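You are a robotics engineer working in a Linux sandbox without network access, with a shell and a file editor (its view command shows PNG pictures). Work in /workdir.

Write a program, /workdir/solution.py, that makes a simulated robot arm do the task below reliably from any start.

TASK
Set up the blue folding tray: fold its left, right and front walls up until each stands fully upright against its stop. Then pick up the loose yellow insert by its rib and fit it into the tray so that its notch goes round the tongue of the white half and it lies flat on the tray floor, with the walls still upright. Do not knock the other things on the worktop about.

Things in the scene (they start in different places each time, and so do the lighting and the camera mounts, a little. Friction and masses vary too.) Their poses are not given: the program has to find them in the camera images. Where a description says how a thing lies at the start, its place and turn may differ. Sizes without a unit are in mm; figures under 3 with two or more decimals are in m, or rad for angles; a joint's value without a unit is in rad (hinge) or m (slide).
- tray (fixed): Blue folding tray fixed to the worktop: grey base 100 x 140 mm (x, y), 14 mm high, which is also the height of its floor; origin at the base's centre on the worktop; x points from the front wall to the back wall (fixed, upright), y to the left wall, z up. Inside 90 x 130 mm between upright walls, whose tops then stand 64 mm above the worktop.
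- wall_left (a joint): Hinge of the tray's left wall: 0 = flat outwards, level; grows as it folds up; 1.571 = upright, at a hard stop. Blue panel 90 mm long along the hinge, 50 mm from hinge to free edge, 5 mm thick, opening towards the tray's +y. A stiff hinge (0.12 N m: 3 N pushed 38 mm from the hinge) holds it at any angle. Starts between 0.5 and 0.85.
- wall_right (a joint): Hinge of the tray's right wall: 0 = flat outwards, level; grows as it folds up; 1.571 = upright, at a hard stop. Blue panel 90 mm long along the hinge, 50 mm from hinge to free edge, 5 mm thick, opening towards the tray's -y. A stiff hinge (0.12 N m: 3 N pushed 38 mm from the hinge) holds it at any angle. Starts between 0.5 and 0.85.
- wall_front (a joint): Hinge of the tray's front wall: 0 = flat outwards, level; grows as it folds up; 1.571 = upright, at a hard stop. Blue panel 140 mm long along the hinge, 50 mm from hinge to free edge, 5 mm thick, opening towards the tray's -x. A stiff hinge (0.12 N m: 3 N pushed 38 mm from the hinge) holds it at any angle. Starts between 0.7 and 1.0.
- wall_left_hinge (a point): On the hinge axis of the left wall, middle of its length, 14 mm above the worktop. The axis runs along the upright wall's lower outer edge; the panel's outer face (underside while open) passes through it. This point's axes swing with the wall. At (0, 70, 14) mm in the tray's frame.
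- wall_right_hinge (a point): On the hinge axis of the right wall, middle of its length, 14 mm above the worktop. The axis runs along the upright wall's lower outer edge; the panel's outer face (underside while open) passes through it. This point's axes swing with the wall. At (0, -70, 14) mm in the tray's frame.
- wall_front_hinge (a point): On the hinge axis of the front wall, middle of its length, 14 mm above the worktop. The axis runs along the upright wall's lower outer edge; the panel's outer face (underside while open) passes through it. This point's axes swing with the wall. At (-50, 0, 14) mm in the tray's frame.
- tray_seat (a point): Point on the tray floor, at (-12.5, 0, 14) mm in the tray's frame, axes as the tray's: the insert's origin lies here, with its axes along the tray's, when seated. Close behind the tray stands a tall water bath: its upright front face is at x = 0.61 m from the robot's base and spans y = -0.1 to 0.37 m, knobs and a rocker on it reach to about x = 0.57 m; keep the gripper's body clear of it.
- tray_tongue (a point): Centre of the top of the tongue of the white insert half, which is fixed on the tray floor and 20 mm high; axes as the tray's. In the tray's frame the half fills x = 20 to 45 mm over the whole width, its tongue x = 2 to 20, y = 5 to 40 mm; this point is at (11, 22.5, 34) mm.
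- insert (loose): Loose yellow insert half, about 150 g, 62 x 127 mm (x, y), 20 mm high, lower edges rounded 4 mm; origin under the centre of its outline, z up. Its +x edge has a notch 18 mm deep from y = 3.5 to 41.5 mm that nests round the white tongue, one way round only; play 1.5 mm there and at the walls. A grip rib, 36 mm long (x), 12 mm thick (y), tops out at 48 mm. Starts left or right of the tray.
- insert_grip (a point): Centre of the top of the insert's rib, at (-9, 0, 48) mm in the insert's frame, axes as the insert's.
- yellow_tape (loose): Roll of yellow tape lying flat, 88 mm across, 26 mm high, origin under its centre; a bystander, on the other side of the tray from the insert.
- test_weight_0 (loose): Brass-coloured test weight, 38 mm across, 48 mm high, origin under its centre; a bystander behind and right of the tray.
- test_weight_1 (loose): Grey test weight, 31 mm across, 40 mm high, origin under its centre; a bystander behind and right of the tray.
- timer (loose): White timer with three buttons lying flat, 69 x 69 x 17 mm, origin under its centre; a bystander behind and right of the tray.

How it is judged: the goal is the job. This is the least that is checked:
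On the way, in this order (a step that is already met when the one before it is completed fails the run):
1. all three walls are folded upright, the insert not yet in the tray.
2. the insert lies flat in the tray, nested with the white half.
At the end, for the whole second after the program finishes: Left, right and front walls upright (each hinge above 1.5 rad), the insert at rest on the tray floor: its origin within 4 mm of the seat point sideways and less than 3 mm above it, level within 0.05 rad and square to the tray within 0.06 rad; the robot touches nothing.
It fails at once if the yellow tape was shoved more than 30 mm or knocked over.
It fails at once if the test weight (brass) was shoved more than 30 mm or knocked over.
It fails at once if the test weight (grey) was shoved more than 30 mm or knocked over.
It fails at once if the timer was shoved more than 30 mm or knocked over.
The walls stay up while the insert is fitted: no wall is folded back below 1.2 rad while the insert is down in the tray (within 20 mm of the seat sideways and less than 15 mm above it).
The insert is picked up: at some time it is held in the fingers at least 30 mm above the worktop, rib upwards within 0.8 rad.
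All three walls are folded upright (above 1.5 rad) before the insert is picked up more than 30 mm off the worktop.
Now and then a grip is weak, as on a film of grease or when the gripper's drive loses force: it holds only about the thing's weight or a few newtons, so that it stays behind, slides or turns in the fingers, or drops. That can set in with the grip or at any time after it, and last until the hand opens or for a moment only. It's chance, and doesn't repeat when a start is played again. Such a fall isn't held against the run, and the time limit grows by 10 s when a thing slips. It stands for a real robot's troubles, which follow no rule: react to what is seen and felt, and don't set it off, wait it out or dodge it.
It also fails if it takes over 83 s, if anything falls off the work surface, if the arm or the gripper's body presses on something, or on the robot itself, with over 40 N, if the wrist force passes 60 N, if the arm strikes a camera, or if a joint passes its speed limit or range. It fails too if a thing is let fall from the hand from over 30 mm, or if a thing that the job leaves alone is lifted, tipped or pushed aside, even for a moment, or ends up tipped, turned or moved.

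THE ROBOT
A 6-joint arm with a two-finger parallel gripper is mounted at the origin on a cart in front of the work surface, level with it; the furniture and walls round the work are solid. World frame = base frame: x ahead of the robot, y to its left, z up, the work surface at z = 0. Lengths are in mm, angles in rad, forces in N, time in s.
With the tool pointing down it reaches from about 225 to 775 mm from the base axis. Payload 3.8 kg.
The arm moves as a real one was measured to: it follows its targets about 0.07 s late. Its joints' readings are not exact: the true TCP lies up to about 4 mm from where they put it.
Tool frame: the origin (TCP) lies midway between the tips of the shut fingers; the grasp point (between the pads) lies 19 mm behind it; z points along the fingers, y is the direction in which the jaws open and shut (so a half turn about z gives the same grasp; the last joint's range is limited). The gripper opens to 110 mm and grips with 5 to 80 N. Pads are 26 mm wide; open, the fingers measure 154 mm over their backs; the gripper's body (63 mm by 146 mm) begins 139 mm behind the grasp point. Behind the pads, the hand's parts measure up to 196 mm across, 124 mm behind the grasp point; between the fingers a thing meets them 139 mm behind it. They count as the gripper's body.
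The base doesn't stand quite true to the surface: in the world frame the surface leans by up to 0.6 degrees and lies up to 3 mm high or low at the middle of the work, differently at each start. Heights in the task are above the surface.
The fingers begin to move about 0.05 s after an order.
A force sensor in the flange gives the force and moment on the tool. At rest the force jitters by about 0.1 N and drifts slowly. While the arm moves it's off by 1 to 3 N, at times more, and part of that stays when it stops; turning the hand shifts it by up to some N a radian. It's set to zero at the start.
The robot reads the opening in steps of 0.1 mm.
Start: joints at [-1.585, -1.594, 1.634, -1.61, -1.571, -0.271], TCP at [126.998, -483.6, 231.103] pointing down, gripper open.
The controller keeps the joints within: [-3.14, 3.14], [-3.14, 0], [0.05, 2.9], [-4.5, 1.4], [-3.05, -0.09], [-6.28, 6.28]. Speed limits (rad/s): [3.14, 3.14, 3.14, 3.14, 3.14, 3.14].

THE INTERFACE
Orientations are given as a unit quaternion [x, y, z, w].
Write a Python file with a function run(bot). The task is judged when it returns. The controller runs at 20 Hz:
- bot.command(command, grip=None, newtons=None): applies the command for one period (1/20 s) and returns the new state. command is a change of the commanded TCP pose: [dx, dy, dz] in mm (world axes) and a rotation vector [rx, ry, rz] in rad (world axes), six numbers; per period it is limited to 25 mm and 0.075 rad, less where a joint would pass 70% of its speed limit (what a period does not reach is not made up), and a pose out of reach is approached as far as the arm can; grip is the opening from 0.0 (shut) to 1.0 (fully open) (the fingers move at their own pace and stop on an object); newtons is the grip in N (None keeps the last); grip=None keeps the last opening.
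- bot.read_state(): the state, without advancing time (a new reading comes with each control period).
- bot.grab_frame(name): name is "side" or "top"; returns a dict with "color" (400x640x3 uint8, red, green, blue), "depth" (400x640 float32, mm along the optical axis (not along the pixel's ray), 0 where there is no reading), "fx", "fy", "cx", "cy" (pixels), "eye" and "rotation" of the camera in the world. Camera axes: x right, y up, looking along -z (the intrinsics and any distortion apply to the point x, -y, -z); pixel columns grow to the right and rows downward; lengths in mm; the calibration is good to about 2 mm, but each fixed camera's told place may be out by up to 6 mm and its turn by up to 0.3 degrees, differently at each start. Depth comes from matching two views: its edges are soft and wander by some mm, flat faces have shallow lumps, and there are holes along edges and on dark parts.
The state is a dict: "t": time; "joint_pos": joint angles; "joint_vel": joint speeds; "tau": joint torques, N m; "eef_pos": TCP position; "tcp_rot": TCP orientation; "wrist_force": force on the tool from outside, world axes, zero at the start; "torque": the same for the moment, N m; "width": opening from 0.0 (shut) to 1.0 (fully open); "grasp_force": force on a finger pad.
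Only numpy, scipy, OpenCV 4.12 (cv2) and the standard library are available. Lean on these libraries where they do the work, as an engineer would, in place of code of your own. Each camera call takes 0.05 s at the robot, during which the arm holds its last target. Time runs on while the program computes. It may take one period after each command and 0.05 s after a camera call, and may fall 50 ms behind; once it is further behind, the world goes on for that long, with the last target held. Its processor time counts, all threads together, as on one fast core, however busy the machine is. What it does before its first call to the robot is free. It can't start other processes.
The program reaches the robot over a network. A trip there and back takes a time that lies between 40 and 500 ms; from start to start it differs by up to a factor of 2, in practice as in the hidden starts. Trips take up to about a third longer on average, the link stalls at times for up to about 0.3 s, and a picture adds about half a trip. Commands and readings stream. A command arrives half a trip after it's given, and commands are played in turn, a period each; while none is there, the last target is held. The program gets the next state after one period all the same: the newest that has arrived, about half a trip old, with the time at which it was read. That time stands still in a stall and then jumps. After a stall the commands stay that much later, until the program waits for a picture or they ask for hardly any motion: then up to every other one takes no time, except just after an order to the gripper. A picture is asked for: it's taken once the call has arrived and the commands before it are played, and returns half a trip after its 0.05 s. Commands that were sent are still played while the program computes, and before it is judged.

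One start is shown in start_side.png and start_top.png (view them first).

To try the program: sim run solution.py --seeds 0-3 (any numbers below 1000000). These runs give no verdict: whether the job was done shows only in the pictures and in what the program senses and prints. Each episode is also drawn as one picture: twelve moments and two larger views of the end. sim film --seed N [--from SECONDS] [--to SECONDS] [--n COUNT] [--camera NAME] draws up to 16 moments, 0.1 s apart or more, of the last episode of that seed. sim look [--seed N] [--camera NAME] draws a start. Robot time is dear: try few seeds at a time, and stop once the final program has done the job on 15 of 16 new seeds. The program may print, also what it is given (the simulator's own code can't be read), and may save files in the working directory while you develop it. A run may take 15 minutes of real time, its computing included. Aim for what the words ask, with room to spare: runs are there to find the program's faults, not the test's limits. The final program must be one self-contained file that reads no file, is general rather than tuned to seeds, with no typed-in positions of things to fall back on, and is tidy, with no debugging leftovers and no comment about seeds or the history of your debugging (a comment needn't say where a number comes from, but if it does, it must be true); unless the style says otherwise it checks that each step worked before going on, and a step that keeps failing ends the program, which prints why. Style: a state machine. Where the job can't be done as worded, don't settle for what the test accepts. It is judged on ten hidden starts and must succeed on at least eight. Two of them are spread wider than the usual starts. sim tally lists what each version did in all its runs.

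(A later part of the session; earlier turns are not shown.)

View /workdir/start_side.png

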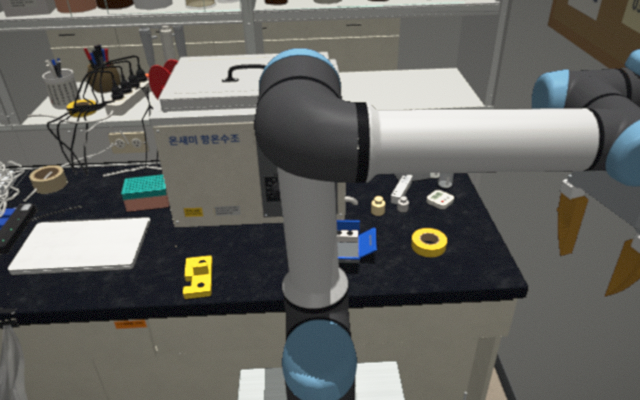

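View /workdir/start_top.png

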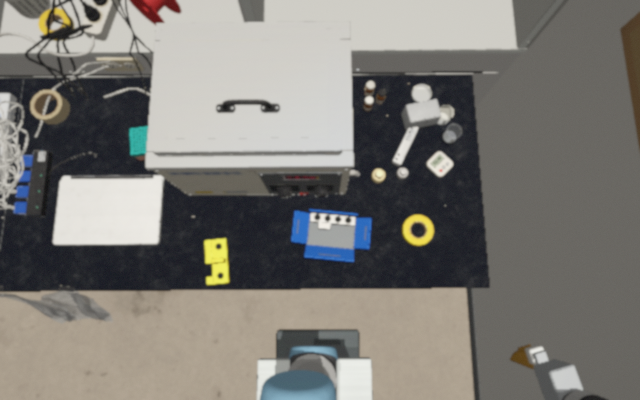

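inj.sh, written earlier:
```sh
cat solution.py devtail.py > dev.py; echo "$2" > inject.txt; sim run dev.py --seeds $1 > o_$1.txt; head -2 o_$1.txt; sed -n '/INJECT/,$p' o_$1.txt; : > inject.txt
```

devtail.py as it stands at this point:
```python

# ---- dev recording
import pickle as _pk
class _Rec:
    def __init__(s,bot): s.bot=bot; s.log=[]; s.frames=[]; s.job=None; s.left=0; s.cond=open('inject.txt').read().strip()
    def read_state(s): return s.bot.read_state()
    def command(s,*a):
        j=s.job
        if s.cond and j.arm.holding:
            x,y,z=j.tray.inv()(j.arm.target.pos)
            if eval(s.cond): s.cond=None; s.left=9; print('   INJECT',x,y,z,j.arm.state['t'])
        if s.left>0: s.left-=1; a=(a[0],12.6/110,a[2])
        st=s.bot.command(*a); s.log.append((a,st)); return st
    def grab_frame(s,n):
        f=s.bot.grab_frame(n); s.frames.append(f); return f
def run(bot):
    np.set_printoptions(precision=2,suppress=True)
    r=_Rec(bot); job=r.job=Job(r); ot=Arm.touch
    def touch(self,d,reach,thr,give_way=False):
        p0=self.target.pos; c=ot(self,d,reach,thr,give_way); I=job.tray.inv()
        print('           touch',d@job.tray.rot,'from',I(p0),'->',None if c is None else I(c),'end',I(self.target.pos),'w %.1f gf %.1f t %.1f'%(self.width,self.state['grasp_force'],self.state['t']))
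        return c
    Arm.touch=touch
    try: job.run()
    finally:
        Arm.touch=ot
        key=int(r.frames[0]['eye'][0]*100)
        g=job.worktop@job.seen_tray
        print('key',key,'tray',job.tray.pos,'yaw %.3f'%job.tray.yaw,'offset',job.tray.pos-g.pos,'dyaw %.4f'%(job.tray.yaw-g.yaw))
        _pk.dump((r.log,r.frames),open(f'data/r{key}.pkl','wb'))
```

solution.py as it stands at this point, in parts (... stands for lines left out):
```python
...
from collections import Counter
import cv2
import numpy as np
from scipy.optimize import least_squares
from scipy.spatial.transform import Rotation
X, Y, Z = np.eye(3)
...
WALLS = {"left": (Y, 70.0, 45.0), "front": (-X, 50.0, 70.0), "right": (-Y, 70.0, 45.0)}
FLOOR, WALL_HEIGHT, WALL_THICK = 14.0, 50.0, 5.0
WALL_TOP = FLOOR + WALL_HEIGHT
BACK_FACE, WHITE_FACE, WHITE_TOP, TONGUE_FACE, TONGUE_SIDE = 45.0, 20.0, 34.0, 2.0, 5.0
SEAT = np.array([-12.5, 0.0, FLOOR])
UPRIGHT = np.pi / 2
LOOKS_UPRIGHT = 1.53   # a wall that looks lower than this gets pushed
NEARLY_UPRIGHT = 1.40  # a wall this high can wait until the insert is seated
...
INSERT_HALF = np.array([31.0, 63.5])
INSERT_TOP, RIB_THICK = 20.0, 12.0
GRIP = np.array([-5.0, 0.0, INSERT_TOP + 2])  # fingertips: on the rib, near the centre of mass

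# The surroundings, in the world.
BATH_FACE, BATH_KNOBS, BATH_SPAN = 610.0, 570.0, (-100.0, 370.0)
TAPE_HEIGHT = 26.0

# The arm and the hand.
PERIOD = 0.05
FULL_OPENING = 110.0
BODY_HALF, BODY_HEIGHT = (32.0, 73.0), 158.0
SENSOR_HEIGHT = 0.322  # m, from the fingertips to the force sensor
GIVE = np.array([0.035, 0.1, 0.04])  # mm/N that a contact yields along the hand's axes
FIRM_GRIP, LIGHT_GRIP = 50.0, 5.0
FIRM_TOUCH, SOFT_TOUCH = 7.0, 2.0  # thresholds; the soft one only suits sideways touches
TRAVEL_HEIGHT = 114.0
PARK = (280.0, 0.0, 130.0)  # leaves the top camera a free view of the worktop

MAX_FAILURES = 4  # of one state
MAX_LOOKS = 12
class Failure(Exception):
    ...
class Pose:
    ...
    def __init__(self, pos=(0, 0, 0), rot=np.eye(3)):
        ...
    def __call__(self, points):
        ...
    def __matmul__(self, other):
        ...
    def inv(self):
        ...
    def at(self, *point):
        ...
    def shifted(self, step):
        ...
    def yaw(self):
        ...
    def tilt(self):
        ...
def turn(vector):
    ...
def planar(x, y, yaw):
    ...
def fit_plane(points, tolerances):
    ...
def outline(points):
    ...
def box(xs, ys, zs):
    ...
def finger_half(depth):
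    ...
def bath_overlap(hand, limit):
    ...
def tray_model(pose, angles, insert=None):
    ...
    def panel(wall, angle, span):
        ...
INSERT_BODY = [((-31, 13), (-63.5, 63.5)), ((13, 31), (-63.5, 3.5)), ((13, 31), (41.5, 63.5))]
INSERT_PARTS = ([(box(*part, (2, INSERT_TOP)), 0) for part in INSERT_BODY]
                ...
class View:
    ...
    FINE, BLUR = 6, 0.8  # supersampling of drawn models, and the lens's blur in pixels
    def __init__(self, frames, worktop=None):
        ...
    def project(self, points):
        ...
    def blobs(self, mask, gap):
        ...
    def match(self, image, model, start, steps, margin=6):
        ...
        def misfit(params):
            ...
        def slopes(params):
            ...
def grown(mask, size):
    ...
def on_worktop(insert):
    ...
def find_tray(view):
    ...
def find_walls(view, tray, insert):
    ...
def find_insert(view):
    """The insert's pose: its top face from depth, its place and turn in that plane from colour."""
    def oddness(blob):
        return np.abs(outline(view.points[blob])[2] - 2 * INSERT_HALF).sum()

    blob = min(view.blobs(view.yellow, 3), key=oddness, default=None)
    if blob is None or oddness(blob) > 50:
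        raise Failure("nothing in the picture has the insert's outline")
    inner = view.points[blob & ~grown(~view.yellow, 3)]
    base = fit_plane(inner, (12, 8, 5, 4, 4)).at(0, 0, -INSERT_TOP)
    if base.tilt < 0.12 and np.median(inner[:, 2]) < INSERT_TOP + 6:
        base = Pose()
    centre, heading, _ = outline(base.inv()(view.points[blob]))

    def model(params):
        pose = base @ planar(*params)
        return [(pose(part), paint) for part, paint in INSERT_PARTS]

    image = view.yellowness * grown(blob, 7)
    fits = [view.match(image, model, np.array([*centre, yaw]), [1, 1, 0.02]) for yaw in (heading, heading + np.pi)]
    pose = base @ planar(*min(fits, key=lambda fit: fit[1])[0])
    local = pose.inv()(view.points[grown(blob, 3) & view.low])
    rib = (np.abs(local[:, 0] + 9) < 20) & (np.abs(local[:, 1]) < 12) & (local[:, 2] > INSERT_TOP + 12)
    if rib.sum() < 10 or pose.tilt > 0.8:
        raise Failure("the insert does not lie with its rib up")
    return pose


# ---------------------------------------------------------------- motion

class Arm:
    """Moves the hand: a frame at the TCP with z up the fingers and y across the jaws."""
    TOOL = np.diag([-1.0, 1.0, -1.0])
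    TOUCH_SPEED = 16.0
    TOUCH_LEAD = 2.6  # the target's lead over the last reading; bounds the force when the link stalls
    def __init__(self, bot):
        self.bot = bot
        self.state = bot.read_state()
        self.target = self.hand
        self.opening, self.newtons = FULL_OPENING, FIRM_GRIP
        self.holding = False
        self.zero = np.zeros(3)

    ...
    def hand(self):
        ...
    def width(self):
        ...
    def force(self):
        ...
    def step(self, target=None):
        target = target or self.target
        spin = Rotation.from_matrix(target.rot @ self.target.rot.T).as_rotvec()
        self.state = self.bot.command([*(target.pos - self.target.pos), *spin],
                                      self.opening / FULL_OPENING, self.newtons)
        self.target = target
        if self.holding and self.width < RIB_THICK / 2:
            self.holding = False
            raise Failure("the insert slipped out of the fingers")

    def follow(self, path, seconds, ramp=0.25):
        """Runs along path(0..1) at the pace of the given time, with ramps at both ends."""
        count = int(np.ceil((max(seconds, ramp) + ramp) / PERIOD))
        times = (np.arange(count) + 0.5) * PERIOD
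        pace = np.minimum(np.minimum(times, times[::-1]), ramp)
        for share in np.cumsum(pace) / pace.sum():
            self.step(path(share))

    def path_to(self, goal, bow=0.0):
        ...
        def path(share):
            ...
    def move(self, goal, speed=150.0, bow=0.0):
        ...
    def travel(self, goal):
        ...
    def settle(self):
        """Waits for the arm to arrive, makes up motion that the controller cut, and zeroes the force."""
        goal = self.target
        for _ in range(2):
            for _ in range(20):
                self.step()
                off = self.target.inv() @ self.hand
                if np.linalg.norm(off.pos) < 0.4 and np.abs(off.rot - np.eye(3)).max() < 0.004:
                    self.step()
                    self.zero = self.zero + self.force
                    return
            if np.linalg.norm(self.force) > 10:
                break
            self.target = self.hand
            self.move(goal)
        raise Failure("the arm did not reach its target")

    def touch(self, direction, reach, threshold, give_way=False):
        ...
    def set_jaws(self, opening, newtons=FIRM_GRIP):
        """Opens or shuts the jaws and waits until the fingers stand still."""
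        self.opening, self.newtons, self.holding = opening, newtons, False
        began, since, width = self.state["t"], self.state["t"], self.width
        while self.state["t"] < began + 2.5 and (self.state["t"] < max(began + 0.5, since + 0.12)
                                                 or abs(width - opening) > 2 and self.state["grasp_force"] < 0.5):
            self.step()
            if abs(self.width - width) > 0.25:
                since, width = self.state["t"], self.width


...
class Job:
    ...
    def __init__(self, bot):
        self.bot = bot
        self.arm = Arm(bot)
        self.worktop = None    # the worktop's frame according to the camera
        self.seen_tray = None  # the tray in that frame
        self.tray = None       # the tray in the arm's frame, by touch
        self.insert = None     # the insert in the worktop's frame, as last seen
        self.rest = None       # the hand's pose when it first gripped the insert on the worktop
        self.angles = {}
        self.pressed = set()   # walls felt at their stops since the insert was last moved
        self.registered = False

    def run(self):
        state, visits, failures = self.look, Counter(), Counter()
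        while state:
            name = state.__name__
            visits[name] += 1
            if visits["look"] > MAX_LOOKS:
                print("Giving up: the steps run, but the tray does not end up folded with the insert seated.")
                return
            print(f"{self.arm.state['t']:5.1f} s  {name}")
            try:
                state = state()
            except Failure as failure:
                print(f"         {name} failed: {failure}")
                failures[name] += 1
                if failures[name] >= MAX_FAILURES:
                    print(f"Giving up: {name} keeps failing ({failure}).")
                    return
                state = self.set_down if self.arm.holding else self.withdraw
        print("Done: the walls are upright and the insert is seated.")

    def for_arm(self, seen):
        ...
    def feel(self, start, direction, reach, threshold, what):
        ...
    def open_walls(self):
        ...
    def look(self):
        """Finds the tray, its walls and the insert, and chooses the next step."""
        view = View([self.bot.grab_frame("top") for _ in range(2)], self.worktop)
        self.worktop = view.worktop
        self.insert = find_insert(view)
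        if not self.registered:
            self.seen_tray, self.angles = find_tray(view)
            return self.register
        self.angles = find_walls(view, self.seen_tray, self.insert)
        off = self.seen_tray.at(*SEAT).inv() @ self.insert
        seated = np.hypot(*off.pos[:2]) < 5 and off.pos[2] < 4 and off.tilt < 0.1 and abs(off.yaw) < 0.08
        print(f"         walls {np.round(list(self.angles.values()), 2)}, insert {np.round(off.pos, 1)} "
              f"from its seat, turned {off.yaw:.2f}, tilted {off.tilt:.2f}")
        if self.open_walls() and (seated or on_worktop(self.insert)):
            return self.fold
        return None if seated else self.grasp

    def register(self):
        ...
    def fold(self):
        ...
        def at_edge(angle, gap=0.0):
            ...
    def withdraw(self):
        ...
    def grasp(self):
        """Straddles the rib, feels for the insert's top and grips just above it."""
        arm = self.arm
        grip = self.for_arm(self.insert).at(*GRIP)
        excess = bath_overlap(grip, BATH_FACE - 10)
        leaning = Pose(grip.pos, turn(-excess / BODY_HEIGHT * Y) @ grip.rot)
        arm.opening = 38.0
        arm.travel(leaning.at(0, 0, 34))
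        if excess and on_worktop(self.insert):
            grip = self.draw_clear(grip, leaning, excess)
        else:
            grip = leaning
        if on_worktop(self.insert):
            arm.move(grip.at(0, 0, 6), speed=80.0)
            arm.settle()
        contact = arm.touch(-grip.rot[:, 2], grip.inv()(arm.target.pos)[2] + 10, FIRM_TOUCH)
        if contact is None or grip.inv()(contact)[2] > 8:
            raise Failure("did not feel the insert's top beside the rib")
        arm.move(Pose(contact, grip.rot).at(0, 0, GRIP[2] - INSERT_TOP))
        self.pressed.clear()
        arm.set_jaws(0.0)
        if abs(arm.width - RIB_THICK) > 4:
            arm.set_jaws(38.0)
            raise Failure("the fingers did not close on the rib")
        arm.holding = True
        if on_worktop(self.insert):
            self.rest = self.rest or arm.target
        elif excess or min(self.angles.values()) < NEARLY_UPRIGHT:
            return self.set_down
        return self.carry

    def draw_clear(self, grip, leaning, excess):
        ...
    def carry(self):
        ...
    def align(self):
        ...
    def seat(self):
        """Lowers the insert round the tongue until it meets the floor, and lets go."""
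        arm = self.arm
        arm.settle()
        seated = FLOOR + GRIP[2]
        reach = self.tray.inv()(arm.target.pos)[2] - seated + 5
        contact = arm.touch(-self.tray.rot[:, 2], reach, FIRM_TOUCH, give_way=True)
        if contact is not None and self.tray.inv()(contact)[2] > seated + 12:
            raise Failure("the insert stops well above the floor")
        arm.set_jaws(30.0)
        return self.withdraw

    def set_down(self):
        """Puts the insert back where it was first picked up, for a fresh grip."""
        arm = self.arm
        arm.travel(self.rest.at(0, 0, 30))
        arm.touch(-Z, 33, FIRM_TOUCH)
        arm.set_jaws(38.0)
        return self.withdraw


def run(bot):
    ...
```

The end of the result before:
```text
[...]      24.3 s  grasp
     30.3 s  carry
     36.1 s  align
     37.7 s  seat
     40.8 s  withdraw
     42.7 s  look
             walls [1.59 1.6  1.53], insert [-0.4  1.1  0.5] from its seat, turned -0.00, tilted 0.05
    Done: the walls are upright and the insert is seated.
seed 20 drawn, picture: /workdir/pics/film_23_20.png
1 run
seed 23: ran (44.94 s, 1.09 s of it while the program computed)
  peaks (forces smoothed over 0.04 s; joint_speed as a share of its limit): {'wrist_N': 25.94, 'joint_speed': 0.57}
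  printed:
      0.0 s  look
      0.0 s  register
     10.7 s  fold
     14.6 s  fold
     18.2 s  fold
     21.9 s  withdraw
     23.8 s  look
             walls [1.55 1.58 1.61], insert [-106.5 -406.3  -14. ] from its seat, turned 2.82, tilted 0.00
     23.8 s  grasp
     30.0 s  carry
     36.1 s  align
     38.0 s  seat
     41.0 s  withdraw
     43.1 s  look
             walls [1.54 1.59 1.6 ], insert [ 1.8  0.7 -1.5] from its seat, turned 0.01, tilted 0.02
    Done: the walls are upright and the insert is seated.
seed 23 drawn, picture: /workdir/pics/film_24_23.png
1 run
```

```bash
cd /workdir; python3 - <<'E'
s=open('solution.py').read()
def rep(a,b):
    global s
    assert s.count(a)==1,a
    s=s.replace(a,b)
rep('''        self.angles = {}
''','''        self.angles = {}       # each wall's angle
        self.bias = {}         # the camera's error in it, learnt once the wall was felt at its stop
''')
rep('''        self.angles = find_walls(view, self.seen_tray, self.insert)
''','''        for name, angle in find_walls(view, self.seen_tray, self.insert).items():
            if name in self.pressed:
                self.bias.setdefault(name, np.clip(angle - UPRIGHT, -0.04, 0.04))
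            self.angles[name] = angle - self.bias.get(name, 0.0)
''')
rep("for _ in range(20):\n                self.step()","for _ in range(30):\n                self.step()")
rep('''        if contact is not None and self.tray.inv()(contact)[2] > seated + 12:
            raise Failure("the insert stops well above the floor")''','''        if contact is None or self.tray.inv()(contact)[2] > seated + 12:
            raise Failure("the insert does not stop at the floor")''')
rep("seconds, ramp=0.25):","seconds, ramp):")
rep('''TOUCH_SPEED = 16.0
''','''TOUCH_SPEED = 16.0  # mm/s
''')
open('solution.py','w').write(s)
E
sim run solution.py --seeds 200-207 > f1.txt; grep -E "^seed.*ran|peaks|failed|walls \[|Done|Giving|rror|set_down" f1.txt
```

```text
seed 200: ran (43.58 s, 0.97 s of it while the program computed)
  peaks (forces smoothed over 0.04 s; joint_speed as a share of its limit): {'wrist_N': 29.38, 'joint_speed': 0.56}
             walls [1.57 1.57 1.57], insert [  42.7 -303.7  -14. ] from its seat, turned 2.35, tilted 0.00
             walls [1.57 1.57 1.57], insert [0.1 0.1 0.8] from its seat, turned -0.00, tilted 0.02
    Done: the walls are upright and the insert is seated.
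seed 201: ran (42.73 s, 0.95 s of it while the program computed)
  peaks (forces smoothed over 0.04 s; joint_speed as a share of its limit): {'wrist_N': 24.98, 'joint_speed': 0.3}
             walls [1.57 1.57 1.57], insert [ -36.6 -342.4  -14. ] from its seat, turned 0.02, tilted 0.00
             walls [1.57 1.57 1.57], insert [ 1.3  0.1 -1.1] from its seat, turned -0.00, tilted 0.00
    Done: the walls are upright and the insert is seated.
seed 202: ran (45.28 s, 1.07 s of it while the program computed)
  peaks (forces smoothed over 0.04 s; joint_speed as a share of its limit): {'wrist_N': 29.61, 'joint_speed': 0.64}
             walls [1.57 1.57 1.57], insert [ 18.9 201.3 -14. ] from its seat, turned -1.34, tilted 0.00
             walls [1.57 1.57 1.58], insert [-0.4 -0.1 -0.2] from its seat, turned -0.01, tilted 0.02
    Done: the walls are upright and the insert is seated.
seed 203: ran (46.23 s, 1.07 s of it while the program computed)
  peaks (forces smoothed over 0.04 s; joint_speed as a share of its limit): {'wrist_N': 30.24, 'joint_speed': 0.55}
             walls [1.54 1.54 1.57], insert [   4.9 -305.7  -14. ] from its seat, turned -3.08, tilted 0.00
             walls [1.56 1.59 1.59], insert [-0.3  1.6  0.2] from its seat, turned 0.00, tilted 0.04
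    Done: the walls are upright and the insert is seated.
seed 204: ran (46.58 s, 0.98 s of it while the program computed)
  peaks (forces smoothed over 0.04 s; joint_speed as a share of its limit): {'wrist_N': 30.1, 'joint_speed': 0.58}
             walls [1.57 1.57 1.57], insert [  76.5 -524.5  -14. ] from its seat, turned 2.86, tilted 0.00
             walls [1.57 1.6  1.57], insert [-0.3  0.6  0.3] from its seat, turned -0.00, tilted 0.05
    Done: the walls are upright and the insert is seated.
seed 205: ran (42.13 s, 1.01 s of it while the program computed)
  peaks (forces smoothed over 0.04 s; joint_speed as a share of its limit): {'wrist_N': 24.32, 'joint_speed': 0.33}
             walls [1.57 1.57 1.57], insert [  82.2 -206.7  -14. ] from its seat, turned 0.44, tilted 0.00
             walls [1.57 1.57 1.57], insert [-0.1  0.   1. ] from its seat, turned 0.01, tilted 0.02
    Done: the walls are upright and the insert is seated.
seed 206: ran (46.27 s, 0.82 s of it while the program computed)
  peaks (forces smoothed over 0.04 s; joint_speed as a share of its limit): {'wrist_N': 34.49, 'joint_speed': 0.31}
             walls [1.57 1.57 1.57], insert [  34.2 -385.5  -14. ] from its seat, turned -0.87, tilted 0.00
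             walls [1.57 1.56 1.57], insert [ 0.9 -0.1 -0.3] from its seat, turned 0.00, tilted 0.02
    Done: the walls are upright and the insert is seated.
seed 207: ran (44.53 s, 0.96 s of it while the program computed)
  peaks (forces smoothed over 0.04 s; joint_speed as a share of its limit): {'wrist_N': 30.41, 'joint_speed': 0.4}
             walls [1.57 1.57 1.57], insert [ -48.  -395.9  -14. ] from its seat, turned -2.48, tilted 0.00
             walls [1.56 1.56 1.64], insert [0.5 0.4 0.1] from its seat, turned -0.01, tilted 0.04
    Done: the walls are upright and the insert is seated.
```

```bash
cd /workdir; grep drawn f1.txt | head -8; python3 -c "
import cv2,numpy as np,glob
o=[cv2.imread(glob.glob(f'pics/film_*_{s}.png')[0]) for s in (203,207)]
cv2.imwrite('m.png',np.vstack([np.hstack([cv2.resize(i[860:1020,170:450],None,fx=3,fy=3,interpolation=cv2.INTER_CUBIC),cv2.resize(i[860:1020,810:1090],None,fx=3,fy=3,interpolation=cv2.INTER_CUBIC)]) for i in o]))"
```

View /workdir/m.png

```text
seed 200 drawn, picture: /workdir/pics/film_32_200.png
seed 201 drawn, picture: /workdir/pics/film_32_201.png
seed 202 drawn, picture: /workdir/pics/film_32_202.png
seed 203 drawn, picture: /workdir/pics/film_32_203.png
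seed 204 drawn, picture: /workdir/pics/film_32_204.png
seed 205 drawn, picture: /workdir/pics/film_32_205.png
seed 206 drawn, picture: /workdir/pics/film_32_206.png
seed 207 drawn, picture: /workdir/pics/film_32_207.png
```

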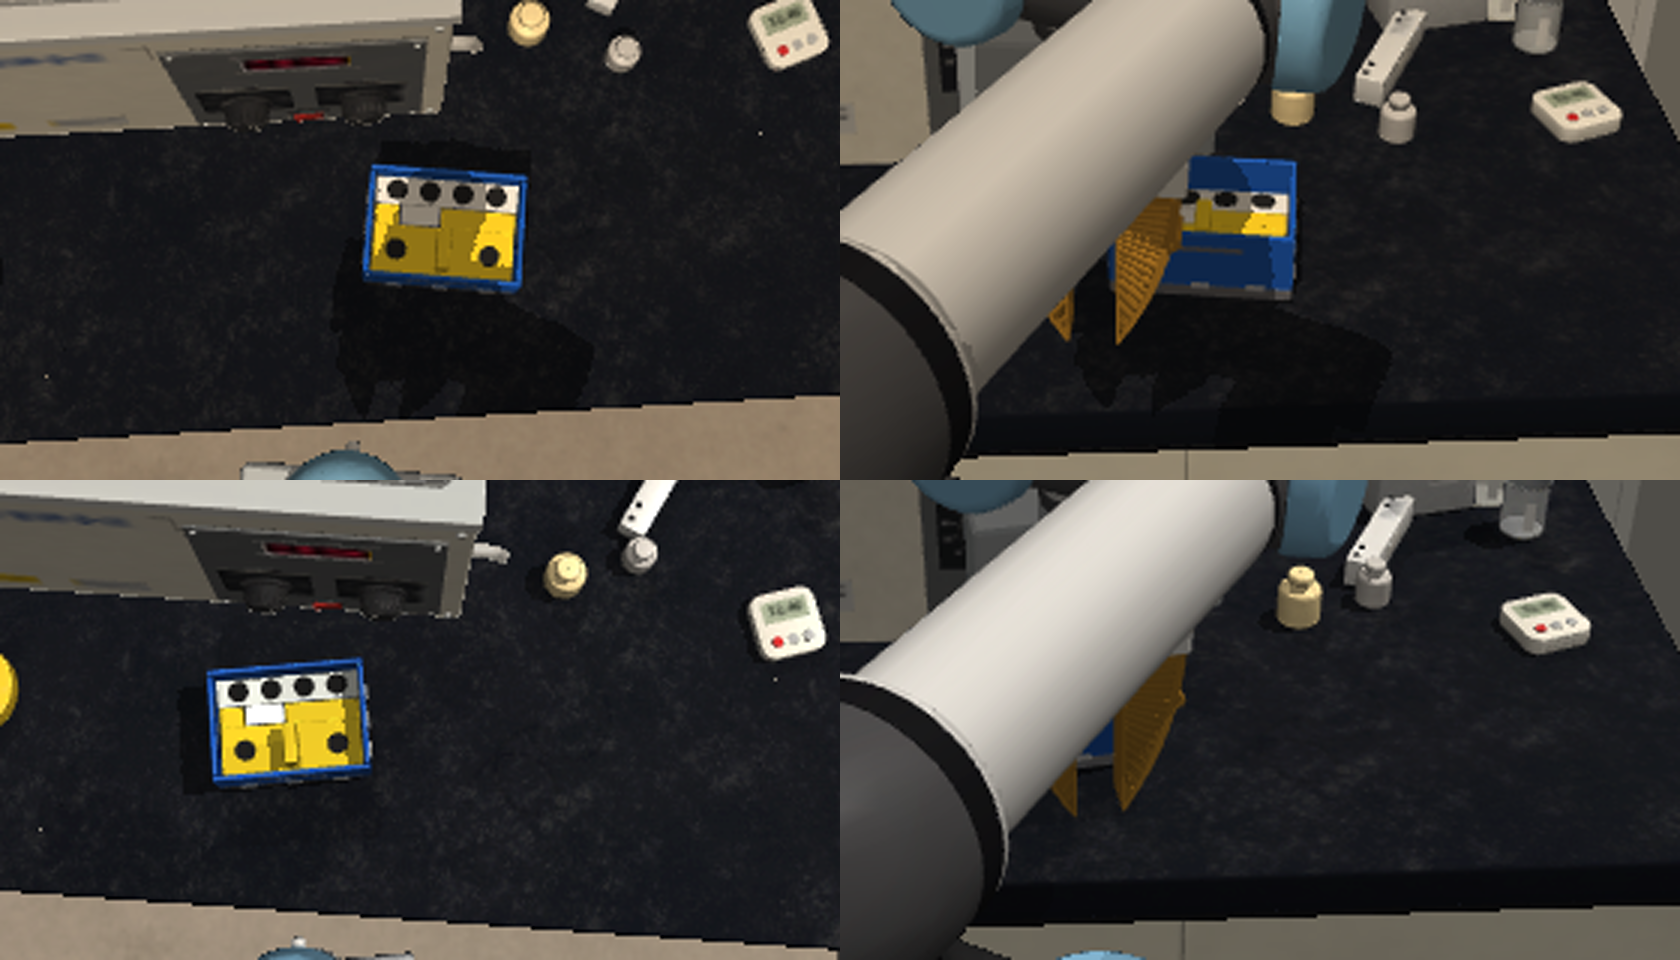

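```bash
cd /workdir; sim run solution.py --seeds 208-215 > f2.txt; grep -E "^seed.*ran|peaks|failed|walls \[|Done|Giving|rror|set_down" f2.txt; sim tally; python3 -c "
import cv2,numpy as np,glob
o=[cv2.resize(cv2.imread(glob.glob(f'pics/film_*_{s}.png')[0])[830:1020,130:490],None,fx=1.25,fy=1.25,interpolation=cv2.INTER_CUBIC) for s in range(200,216)]
cv2.imwrite('m.png',np.vstack([np.hstack(o[i:i+4]) for i in range(0,16,4)]))"
```

View /workdir/m.png

```text
seed 208: ran (42.34 s, 1.05 s of it while the program computed)
  peaks (forces smoothed over 0.04 s; joint_speed as a share of its limit): {'wrist_N': 32.18, 'joint_speed': 0.32}
             walls [1.57 1.57 1.57], insert [ 45.7 168.8 -14. ] from its seat, turned 1.24, tilted 0.00
             walls [1.57 1.57 1.57], insert [-0.6  0.1 -0.1] from its seat, turned -0.00, tilted 0.02
    Done: the walls are upright and the insert is seated.
seed 209: ran (44.64 s, 1.06 s of it while the program computed)
  peaks (forces smoothed over 0.04 s; joint_speed as a share of its limit): {'wrist_N': 27.65, 'joint_speed': 0.34}
             walls [1.57 1.57 1.57], insert [-53.1 209.5 -14. ] from its seat, turned 1.78, tilted 0.00
             walls [1.57 1.56 1.56], insert [-0.4 -0.3 -0.2] from its seat, turned -0.00, tilted 0.05
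    Done: the walls are upright and the insert is seated.
seed 210: ran (46.27 s, 1.18 s of it while the program computed)
  peaks (forces smoothed over 0.04 s; joint_speed as a share of its limit): {'wrist_N': 25.14, 'joint_speed': 0.64}
             walls [1.57 1.57 1.57], insert [-56.4 189.2 -14. ] from its seat, turned -2.63, tilted 0.00
             walls [1.57 1.57 1.57], insert [ 0.3 -0.1  0.7] from its seat, turned -0.01, tilted 0.01
    Done: the walls are upright and the insert is seated.
seed 211: ran (46.82 s, 1.2 s of it while the program computed)
  peaks (forces smoothed over 0.04 s; joint_speed as a share of its limit): {'wrist_N': 35.31, 'joint_speed': 0.5}
             walls [1.57 1.57 1.57], insert [-25.7 291.1 -14. ] from its seat, turned -0.63, tilted 0.00
             walls [1.58 1.56 1.61], insert [ 1.1 -0.2  0. ] from its seat, turned -0.01, tilted 0.01
    Done: the walls are upright and the insert is seated.
seed 212: ran (34.96 s, 0.68 s of it while the program computed)
  peaks (forces smoothed over 0.04 s; joint_speed as a share of its limit): {'wrist_N': 18.41, 'joint_speed': 0.33}
             walls [1.57 1.57 1.57], insert [ 44.9 482.6 -14. ] from its seat, turned 0.02, tilted 0.00
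             carry failed: the insert slipped out of the fingers
             look failed: nothing in the picture has the insert's outline
             look failed: nothing in the picture has the insert's outline
             look failed: nothing in the picture has the insert's outline
             look failed: nothing in the picture has the insert's outline
    Giving up: look keeps failing (nothing in the picture has the insert's outline).
seed 213: ran (44.87 s, 1.28 s of it while the program computed)
  peaks (forces smoothed over 0.04 s; joint_speed as a share of its limit): {'wrist_N': 27.07, 'joint_speed': 0.3}
             walls [1.57 1.57 1.57], insert [  22.8 -398.3  -14. ] from its seat, turned -0.19, tilted 0.00
             walls [1.57 1.56 1.57], insert [ 0.3 -0.1  0. ] from its seat, turned -0.00, tilted 0.01
    Done: the walls are upright and the insert is seated.
seed 214: ran (43.35 s, 1.4 s of it while the program computed)
  peaks (forces smoothed over 0.04 s; joint_speed as a share of its limit): {'wrist_N': 25.72, 'joint_speed': 0.63}
             walls [1.57 1.57 1.57], insert [112.  267.6 -14. ] from its seat, turned -1.60, tilted 0.00
             walls [1.57 1.57 1.57], insert [-0.6  0.   0.4] from its seat, turned 0.00, tilted 0.01
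    Done: the walls are upright and the insert is seated.
seed 215: ran (43.04 s, 1.18 s of it while the program computed)
  peaks (forces smoothed over 0.04 s; joint_speed as a share of its limit): {'wrist_N': 25.07, 'joint_speed': 0.31}
             walls [1.57 1.57 1.57], insert [ -79.3 -281.3  -14. ] from its seat, turned -0.05, tilted 0.00
             walls [1.57 1.56 1.56], insert [ 0.1 -0.3  0.1] from its seat, turned -0.00, tilted 0.03
    Done: the walls are upright and the insert is seated.
version 1, probe.py: 6 runs, on seeds 0-5; peak wrist force 2 N, highest fall 0 mm, largest shift of a thing to be left alone 0 mm
version 2, p1.py: 1 runs, on seeds 1; peak wrist force 22 N, highest fall 0 mm, largest shift of a thing to be left alone 0 mm
version 3, dev.py: 1 runs, on seeds 1; peak wrist force 31 N, highest fall 0 mm, largest shift of a thing to be left alone 0 mm
version 4, dev.py: 11 runs, on seeds 10,13,24,100-107; peak wrist force 34 N, highest fall 0 mm, largest shift of a thing to be left alone 0 mm
version 5, dev.py: 3 runs, on seeds 102,104-105; peak wrist force 37 N, highest fall 31 mm, largest shift of a thing to be left alone 0 mm
version 6, solution.py: 2 runs, on seeds 20,23; peak wrist force 29 N, highest fall 0 mm, largest shift of a thing to be left alone 0 mm
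version 7, solution.py as it stands: 16 runs, on seeds 200-215; peak wrist force 35 N, highest fall 0 mm, largest shift of a thing to be left alone 0 mm
```

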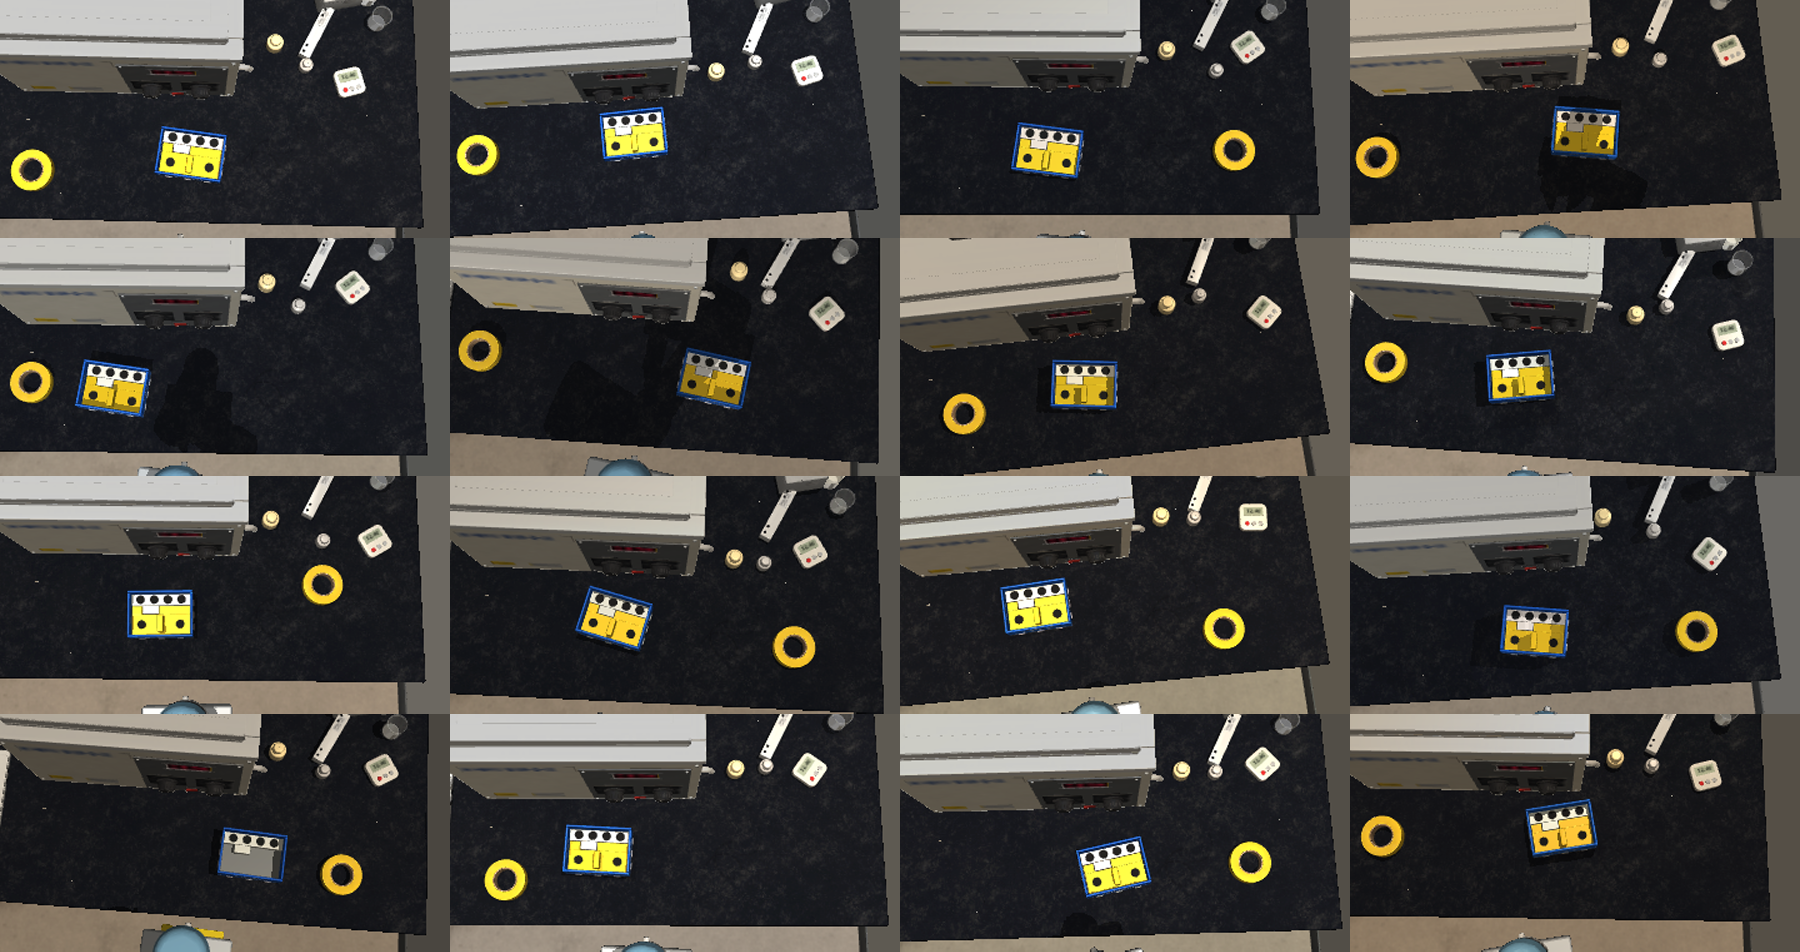

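```bash
cd /workdir; grep -A30 "^seed 212: ran" f2.txt | head -24; sim film --seed 212 --from 28.5 --to 33 --n 12 --camera side; cp pics/film_*_212.png m.png; cp $(ls -t pics/part*212* | head -1) m2.png
```

View /workdir/m.png

View /workdir/m2.png

```text
seed 212: ran (34.96 s, 0.68 s of it while the program computed)
  peaks (forces smoothed over 0.04 s; joint_speed as a share of its limit): {'wrist_N': 18.41, 'joint_speed': 0.33}
  printed:
      0.0 s  look
      0.0 s  register
      9.8 s  fold
     13.3 s  fold
     16.6 s  fold
     20.5 s  withdraw
     22.4 s  look
             walls [1.57 1.57 1.57], insert [ 44.9 482.6 -14. ] from its seat, turned 0.02, tilted 0.00
     22.4 s  grasp
     28.0 s  carry
             carry failed: the insert slipped out of the fingers
     29.7 s  withdraw
     31.2 s  look
             look failed: nothing in the picture has the insert's outline
     31.2 s  withdraw
     31.9 s  look
             look failed: nothing in the picture has the insert's outline
     31.9 s  withdraw
     32.7 s  look
             look failed: nothing in the picture has the insert's outline
     32.7 s  withdraw
picture: /workdir/pics/part_3_212.png
```

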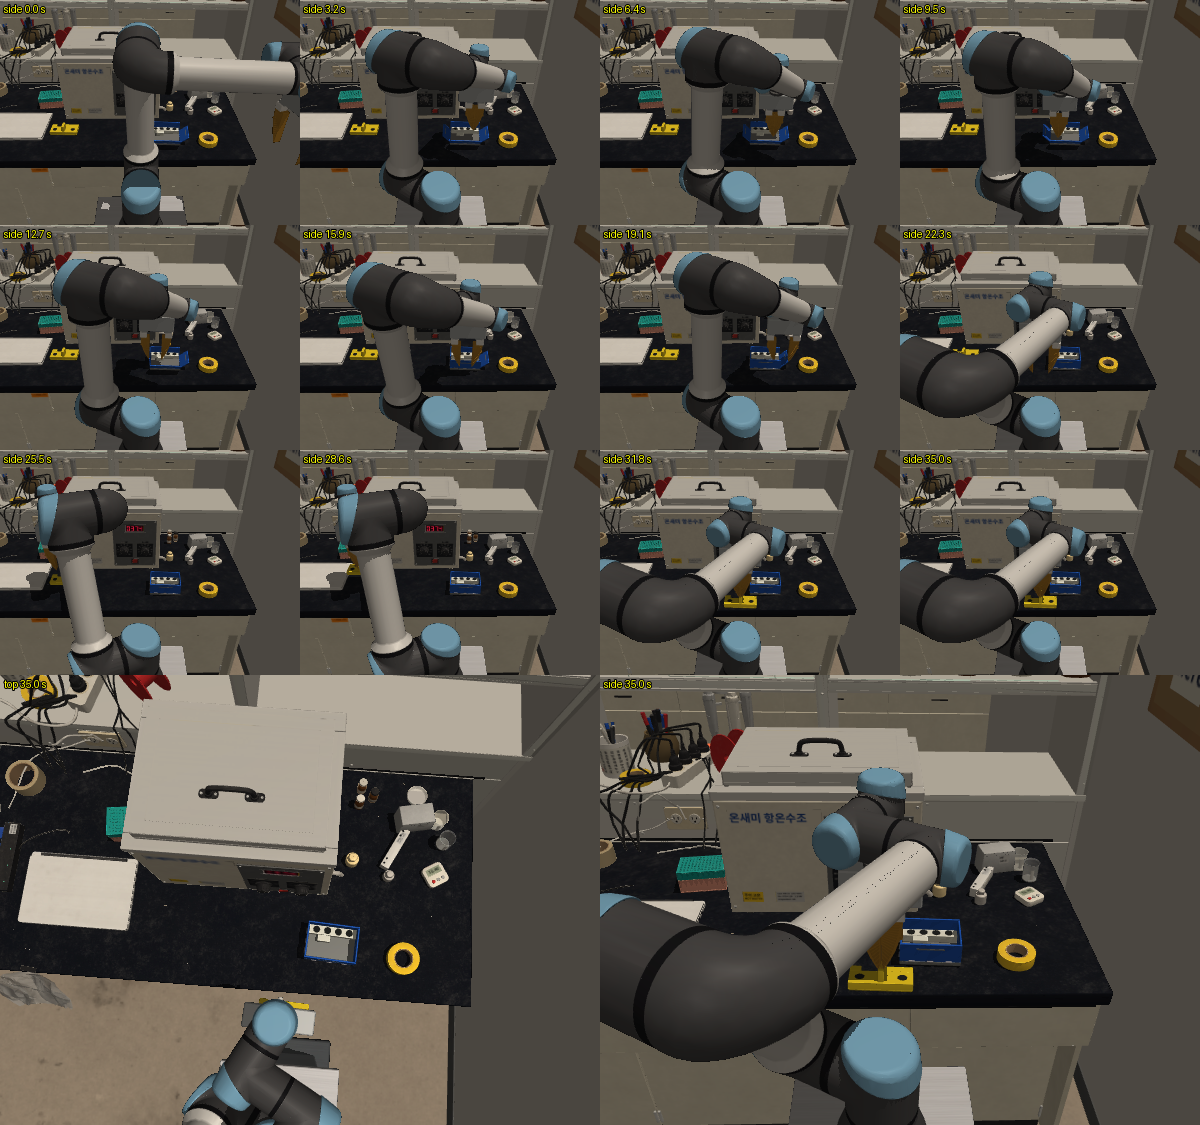

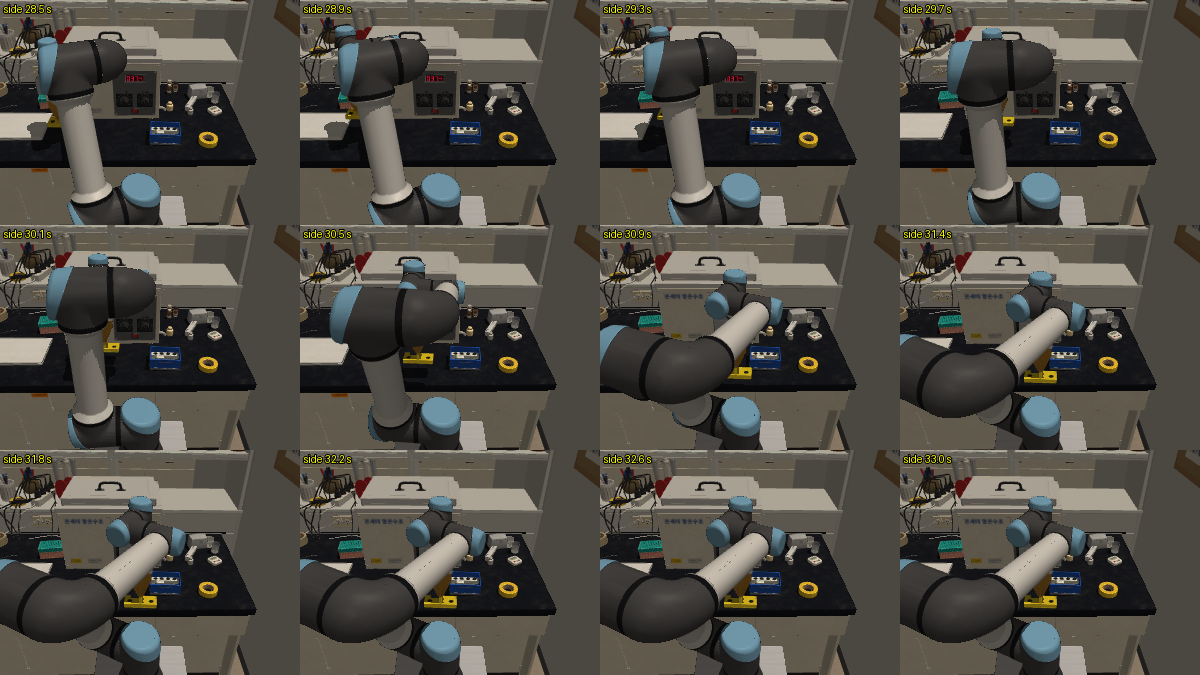

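```bash
cd /workdir; cp solution.py v7.py; python3 - <<'E'
s=open('solution.py').read()
def rep(a,b):
    global s
    assert s.count(a)==1,a
    s=s.replace(a,b)
rep('''        self.holding = False
        self.zero''','''        self.watch_grip = False  # whether a closing of the jaws counts as a slip
        self.zero''')
rep('''        if self.holding and self.width < RIB_THICK / 2:
            self.holding = False
            raise Failure("the insert slipped out of the fingers")''','''        if self.watch_grip and self.width < RIB_THICK / 2:
            raise Failure("the insert slipped in the fingers")''')
rep("self.newtons, self.holding =","self.newtons, self.watch_grip =")
rep("arm.holding = True","arm.watch_grip = True")
rep("state = self.set_down if self.arm.holding else self.withdraw","state = self.recover")
rep('''    def set_down(self):''','''    def recover(self):
        """Finds out whether the fingers still hold the insert, if only by the edge of its rib."""
        arm = self.arm
        arm.watch_grip = False
        if arm.opening > 0:
            return self.withdraw
        arm.set_jaws(0.0)
        return self.set_down if arm.width > SHUT_WIDTH else self.withdraw

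    def set_down(self):''')
rep('''for a fresh grip."""
        arm = self.arm
        arm.travel(self.rest.at(0, 0, 30))
        arm.touch(-Z, 33, FIRM_TOUCH)
''','''for a fresh grip. It may hang low."""
        arm = self.arm
        arm.move(arm.target.shifted((TRAVEL_HEIGHT + 20 - arm.target.pos[2]) * Z))
        arm.travel(self.rest.at(0, 0, 40))
        arm.touch(-Z, 43, FIRM_TOUCH)
''')
rep("FULL_OPENING = 110.0\n","FULL_OPENING = 110.0\nSHUT_WIDTH = 1.5  # empty jaws close to less than this\n")
open('solution.py','w').write(s)
s=open('devtail.py').read().replace("j.arm.holding","j.arm.watch_grip")
s=s.replace("    Arm.touch=touch\n","""    Arm.touch=touch
    if r.cond=='pinch':
        r.cond=None; oc=job.carry
        def carry():
            job.carry=oc; a=job.arm; a.set_jaws(20.); a.move(a.target.shifted(24.5*Z)); a.settle(); a.set_jaws(0.)
            print('   INJECT pinch w',a.width); a.move(a.target.shifted((114-a.target.pos[2])*Z)); a.move(a.target.shifted(-150*Y),330.); print('   w',a.width); a.watch_grip=True
            return oc()
        job.carry=carry
""")
open('devtail.py','w').write(s)
E
grep -n holding solution.py; bash inj.sh 212 pinch; bash inj.sh 102 "abs(y)<1 and z<100"
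```

```text
seed 212: ran (52.89 s, 1.28 s of it while the program computed)
  peaks (forces smoothed over 0.04 s; joint_speed as a share of its limit): {'wrist_N': 18.42, 'joint_speed': 0.33}
       INJECT pinch w 0.5126696832579185
       w 0.41013574660633484
             carry failed: the insert slipped in the fingers
     31.0 s  recover
     31.5 s  withdraw
     33.3 s  look
             walls [1.57 1.57 1.57], insert [ 45.4 490.1 -14. ] from its seat, turned 0.02, tilted 0.00
     33.3 s  grasp
               touch [ 0. -0. -1.] from [ 27.96 490.    28.  ] -> [ 28.14 490.08  18.47] end [ 27.96 490.    18.47] w 38.0 gf 8.8 t 38.1
     38.9 s  carry
               touch [ 0. -0. -1.] from [ -9.5    0.   114.76] -> None end [-9.5  0.  72. ] w 10.4 gf 23.2 t 44.5
     44.5 s  align
               touch [ 1. -0. -0.] from [ 1.  0. 72.] -> [17.43  0.05 71.82] end [17.43  0.   72.  ] w 8.9 gf 50.0 t 46.1
     46.6 s  seat
               touch [ 0. -0. -1.] from [-9.07  0.   72.  ] -> [-8.94 -0.09 45.48] end [-9.07  0.   45.48] w 9.0 gf 50.0 t 48.6
     49.1 s  withdraw
     51.0 s  look
             walls [1.58 1.56 1.56], insert [-1.4 -0.2 -0.8] from its seat, turned -0.00, tilted 0.06
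    Done: the walls are upright and the insert is seated.
    key 31158 tray [ 477.81 -115.18    0.35] yaw -0.057 offset [-6.94  0.06  3.7 ] dyaw 0.0001
seed 212 drawn, picture: /workdir/pics/film_41_212.png
1 run
seed 102: ran (87.98 s, 2.23 s of it while the program computed)
  peaks (forces smoothed over 0.04 s; joint_speed as a share of its limit): {'wrist_N': 30.18, 'joint_speed': 0.65}
       INJECT -9.500000000000114 -1.2789769243681803e-13 99.85786199779292 40.075
             carry failed: the insert slipped in the fingers
     40.7 s  recover
     41.2 s  withdraw
     42.7 s  look
             walls [1.55 1.54 1.56], insert [ 9.   1.3 15.9] from its seat, turned -0.00, tilted 0.42
     42.7 s  grasp
               touch [ 0.4   0.09 -0.91] from [-30.41  -3.91  79.01] -> [-14.69  -0.41  44.  ] end [-15.03  -0.34  43.86] w 38.0 gf 7.0 t 47.7
     48.5 s  carry
               touch [ 0.  0. -1.] from [ -9.5    0.   118.26] -> None end [-9.5 -0.  72. ] w 10.0 gf 23.1 t 52.9
     52.9 s  align
               touch [ 1. -0. -0.] from [ 1. -0. 72.] -> None end [19. -0. 72.] w 10.0 gf 23.1 t 54.6
             align failed: did not feel the back wall with the insert
     54.6 s  recover
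     55.1 s  set_down
               touch [-0.   -0.01 -1.  ] from [-27.14 191.43  61.41] -> [-27.25 191.06  19.15] end [-27.29 191.07  19.15] w 10.7 gf 23.3 t 61.0
     61.5 s  withdraw
     63.9 s  look
             walls [1.57 1.52 1.57], insert [-16.6 190.2 -14. ] from its seat, turned -1.21, tilted 0.00
     63.9 s  fold
               touch [ 1. -0. -0.] from [-65.34   0.    51.93] -> [-59.68   0.02  51.64] end [-59.68  -0.    51.93] w 30.0 gf 4.9 t 67.2
     67.4 s  withdraw
     69.0 s  look
             walls [1.57 1.57 1.57], insert [-16.5 190.2 -14. ] from its seat, turned -1.21, tilted 0.00
     69.0 s  grasp
               touch [ 0.  0. -1.] from [-31.46 194.79  28.  ] -> [-31.18 194.89  18.52] end [-31.46 194.79  18.52] w 38.0 gf 7.0 t 73.5
     74.2 s  carry
               touch [ 0.  0. -1.] from [ -9.5    0.   118.26] -> None end [-9.5 -0.  72. ] w 9.3 gf 50.0 t 79.5
     79.5 s  align
               touch [ 1. -0. -0.] from [ 1. -0. 72.] -> [ 7.97  0.01 71.73] end [ 7.97 -0.   72.  ] w 9.3 gf 50.0 t 80.6
     81.1 s  seat
               touch [ 0.  0. -1.] from [-18.53  -0.    72.  ] -> [-18.29  -0.02  35.56] end [-18.53  -0.    35.56] w 9.3 gf 50.0 t 83.7
     84.2 s  withdraw
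     86.1 s  look
             walls [1.56 1.56 1.56], insert [-0.5 -0.9  0.4] from its seat, turned 0.00, tilted 0.03
    Done: the walls are upright and the insert is seated.
    key 35809 tray [472.58  42.05  -3.22] yaw -0.104 offset [-10.15  -4.62  -3.62] dyaw -0.0033
seed 102 drawn, picture: /workdir/pics/film_42_102.png
1 run
```

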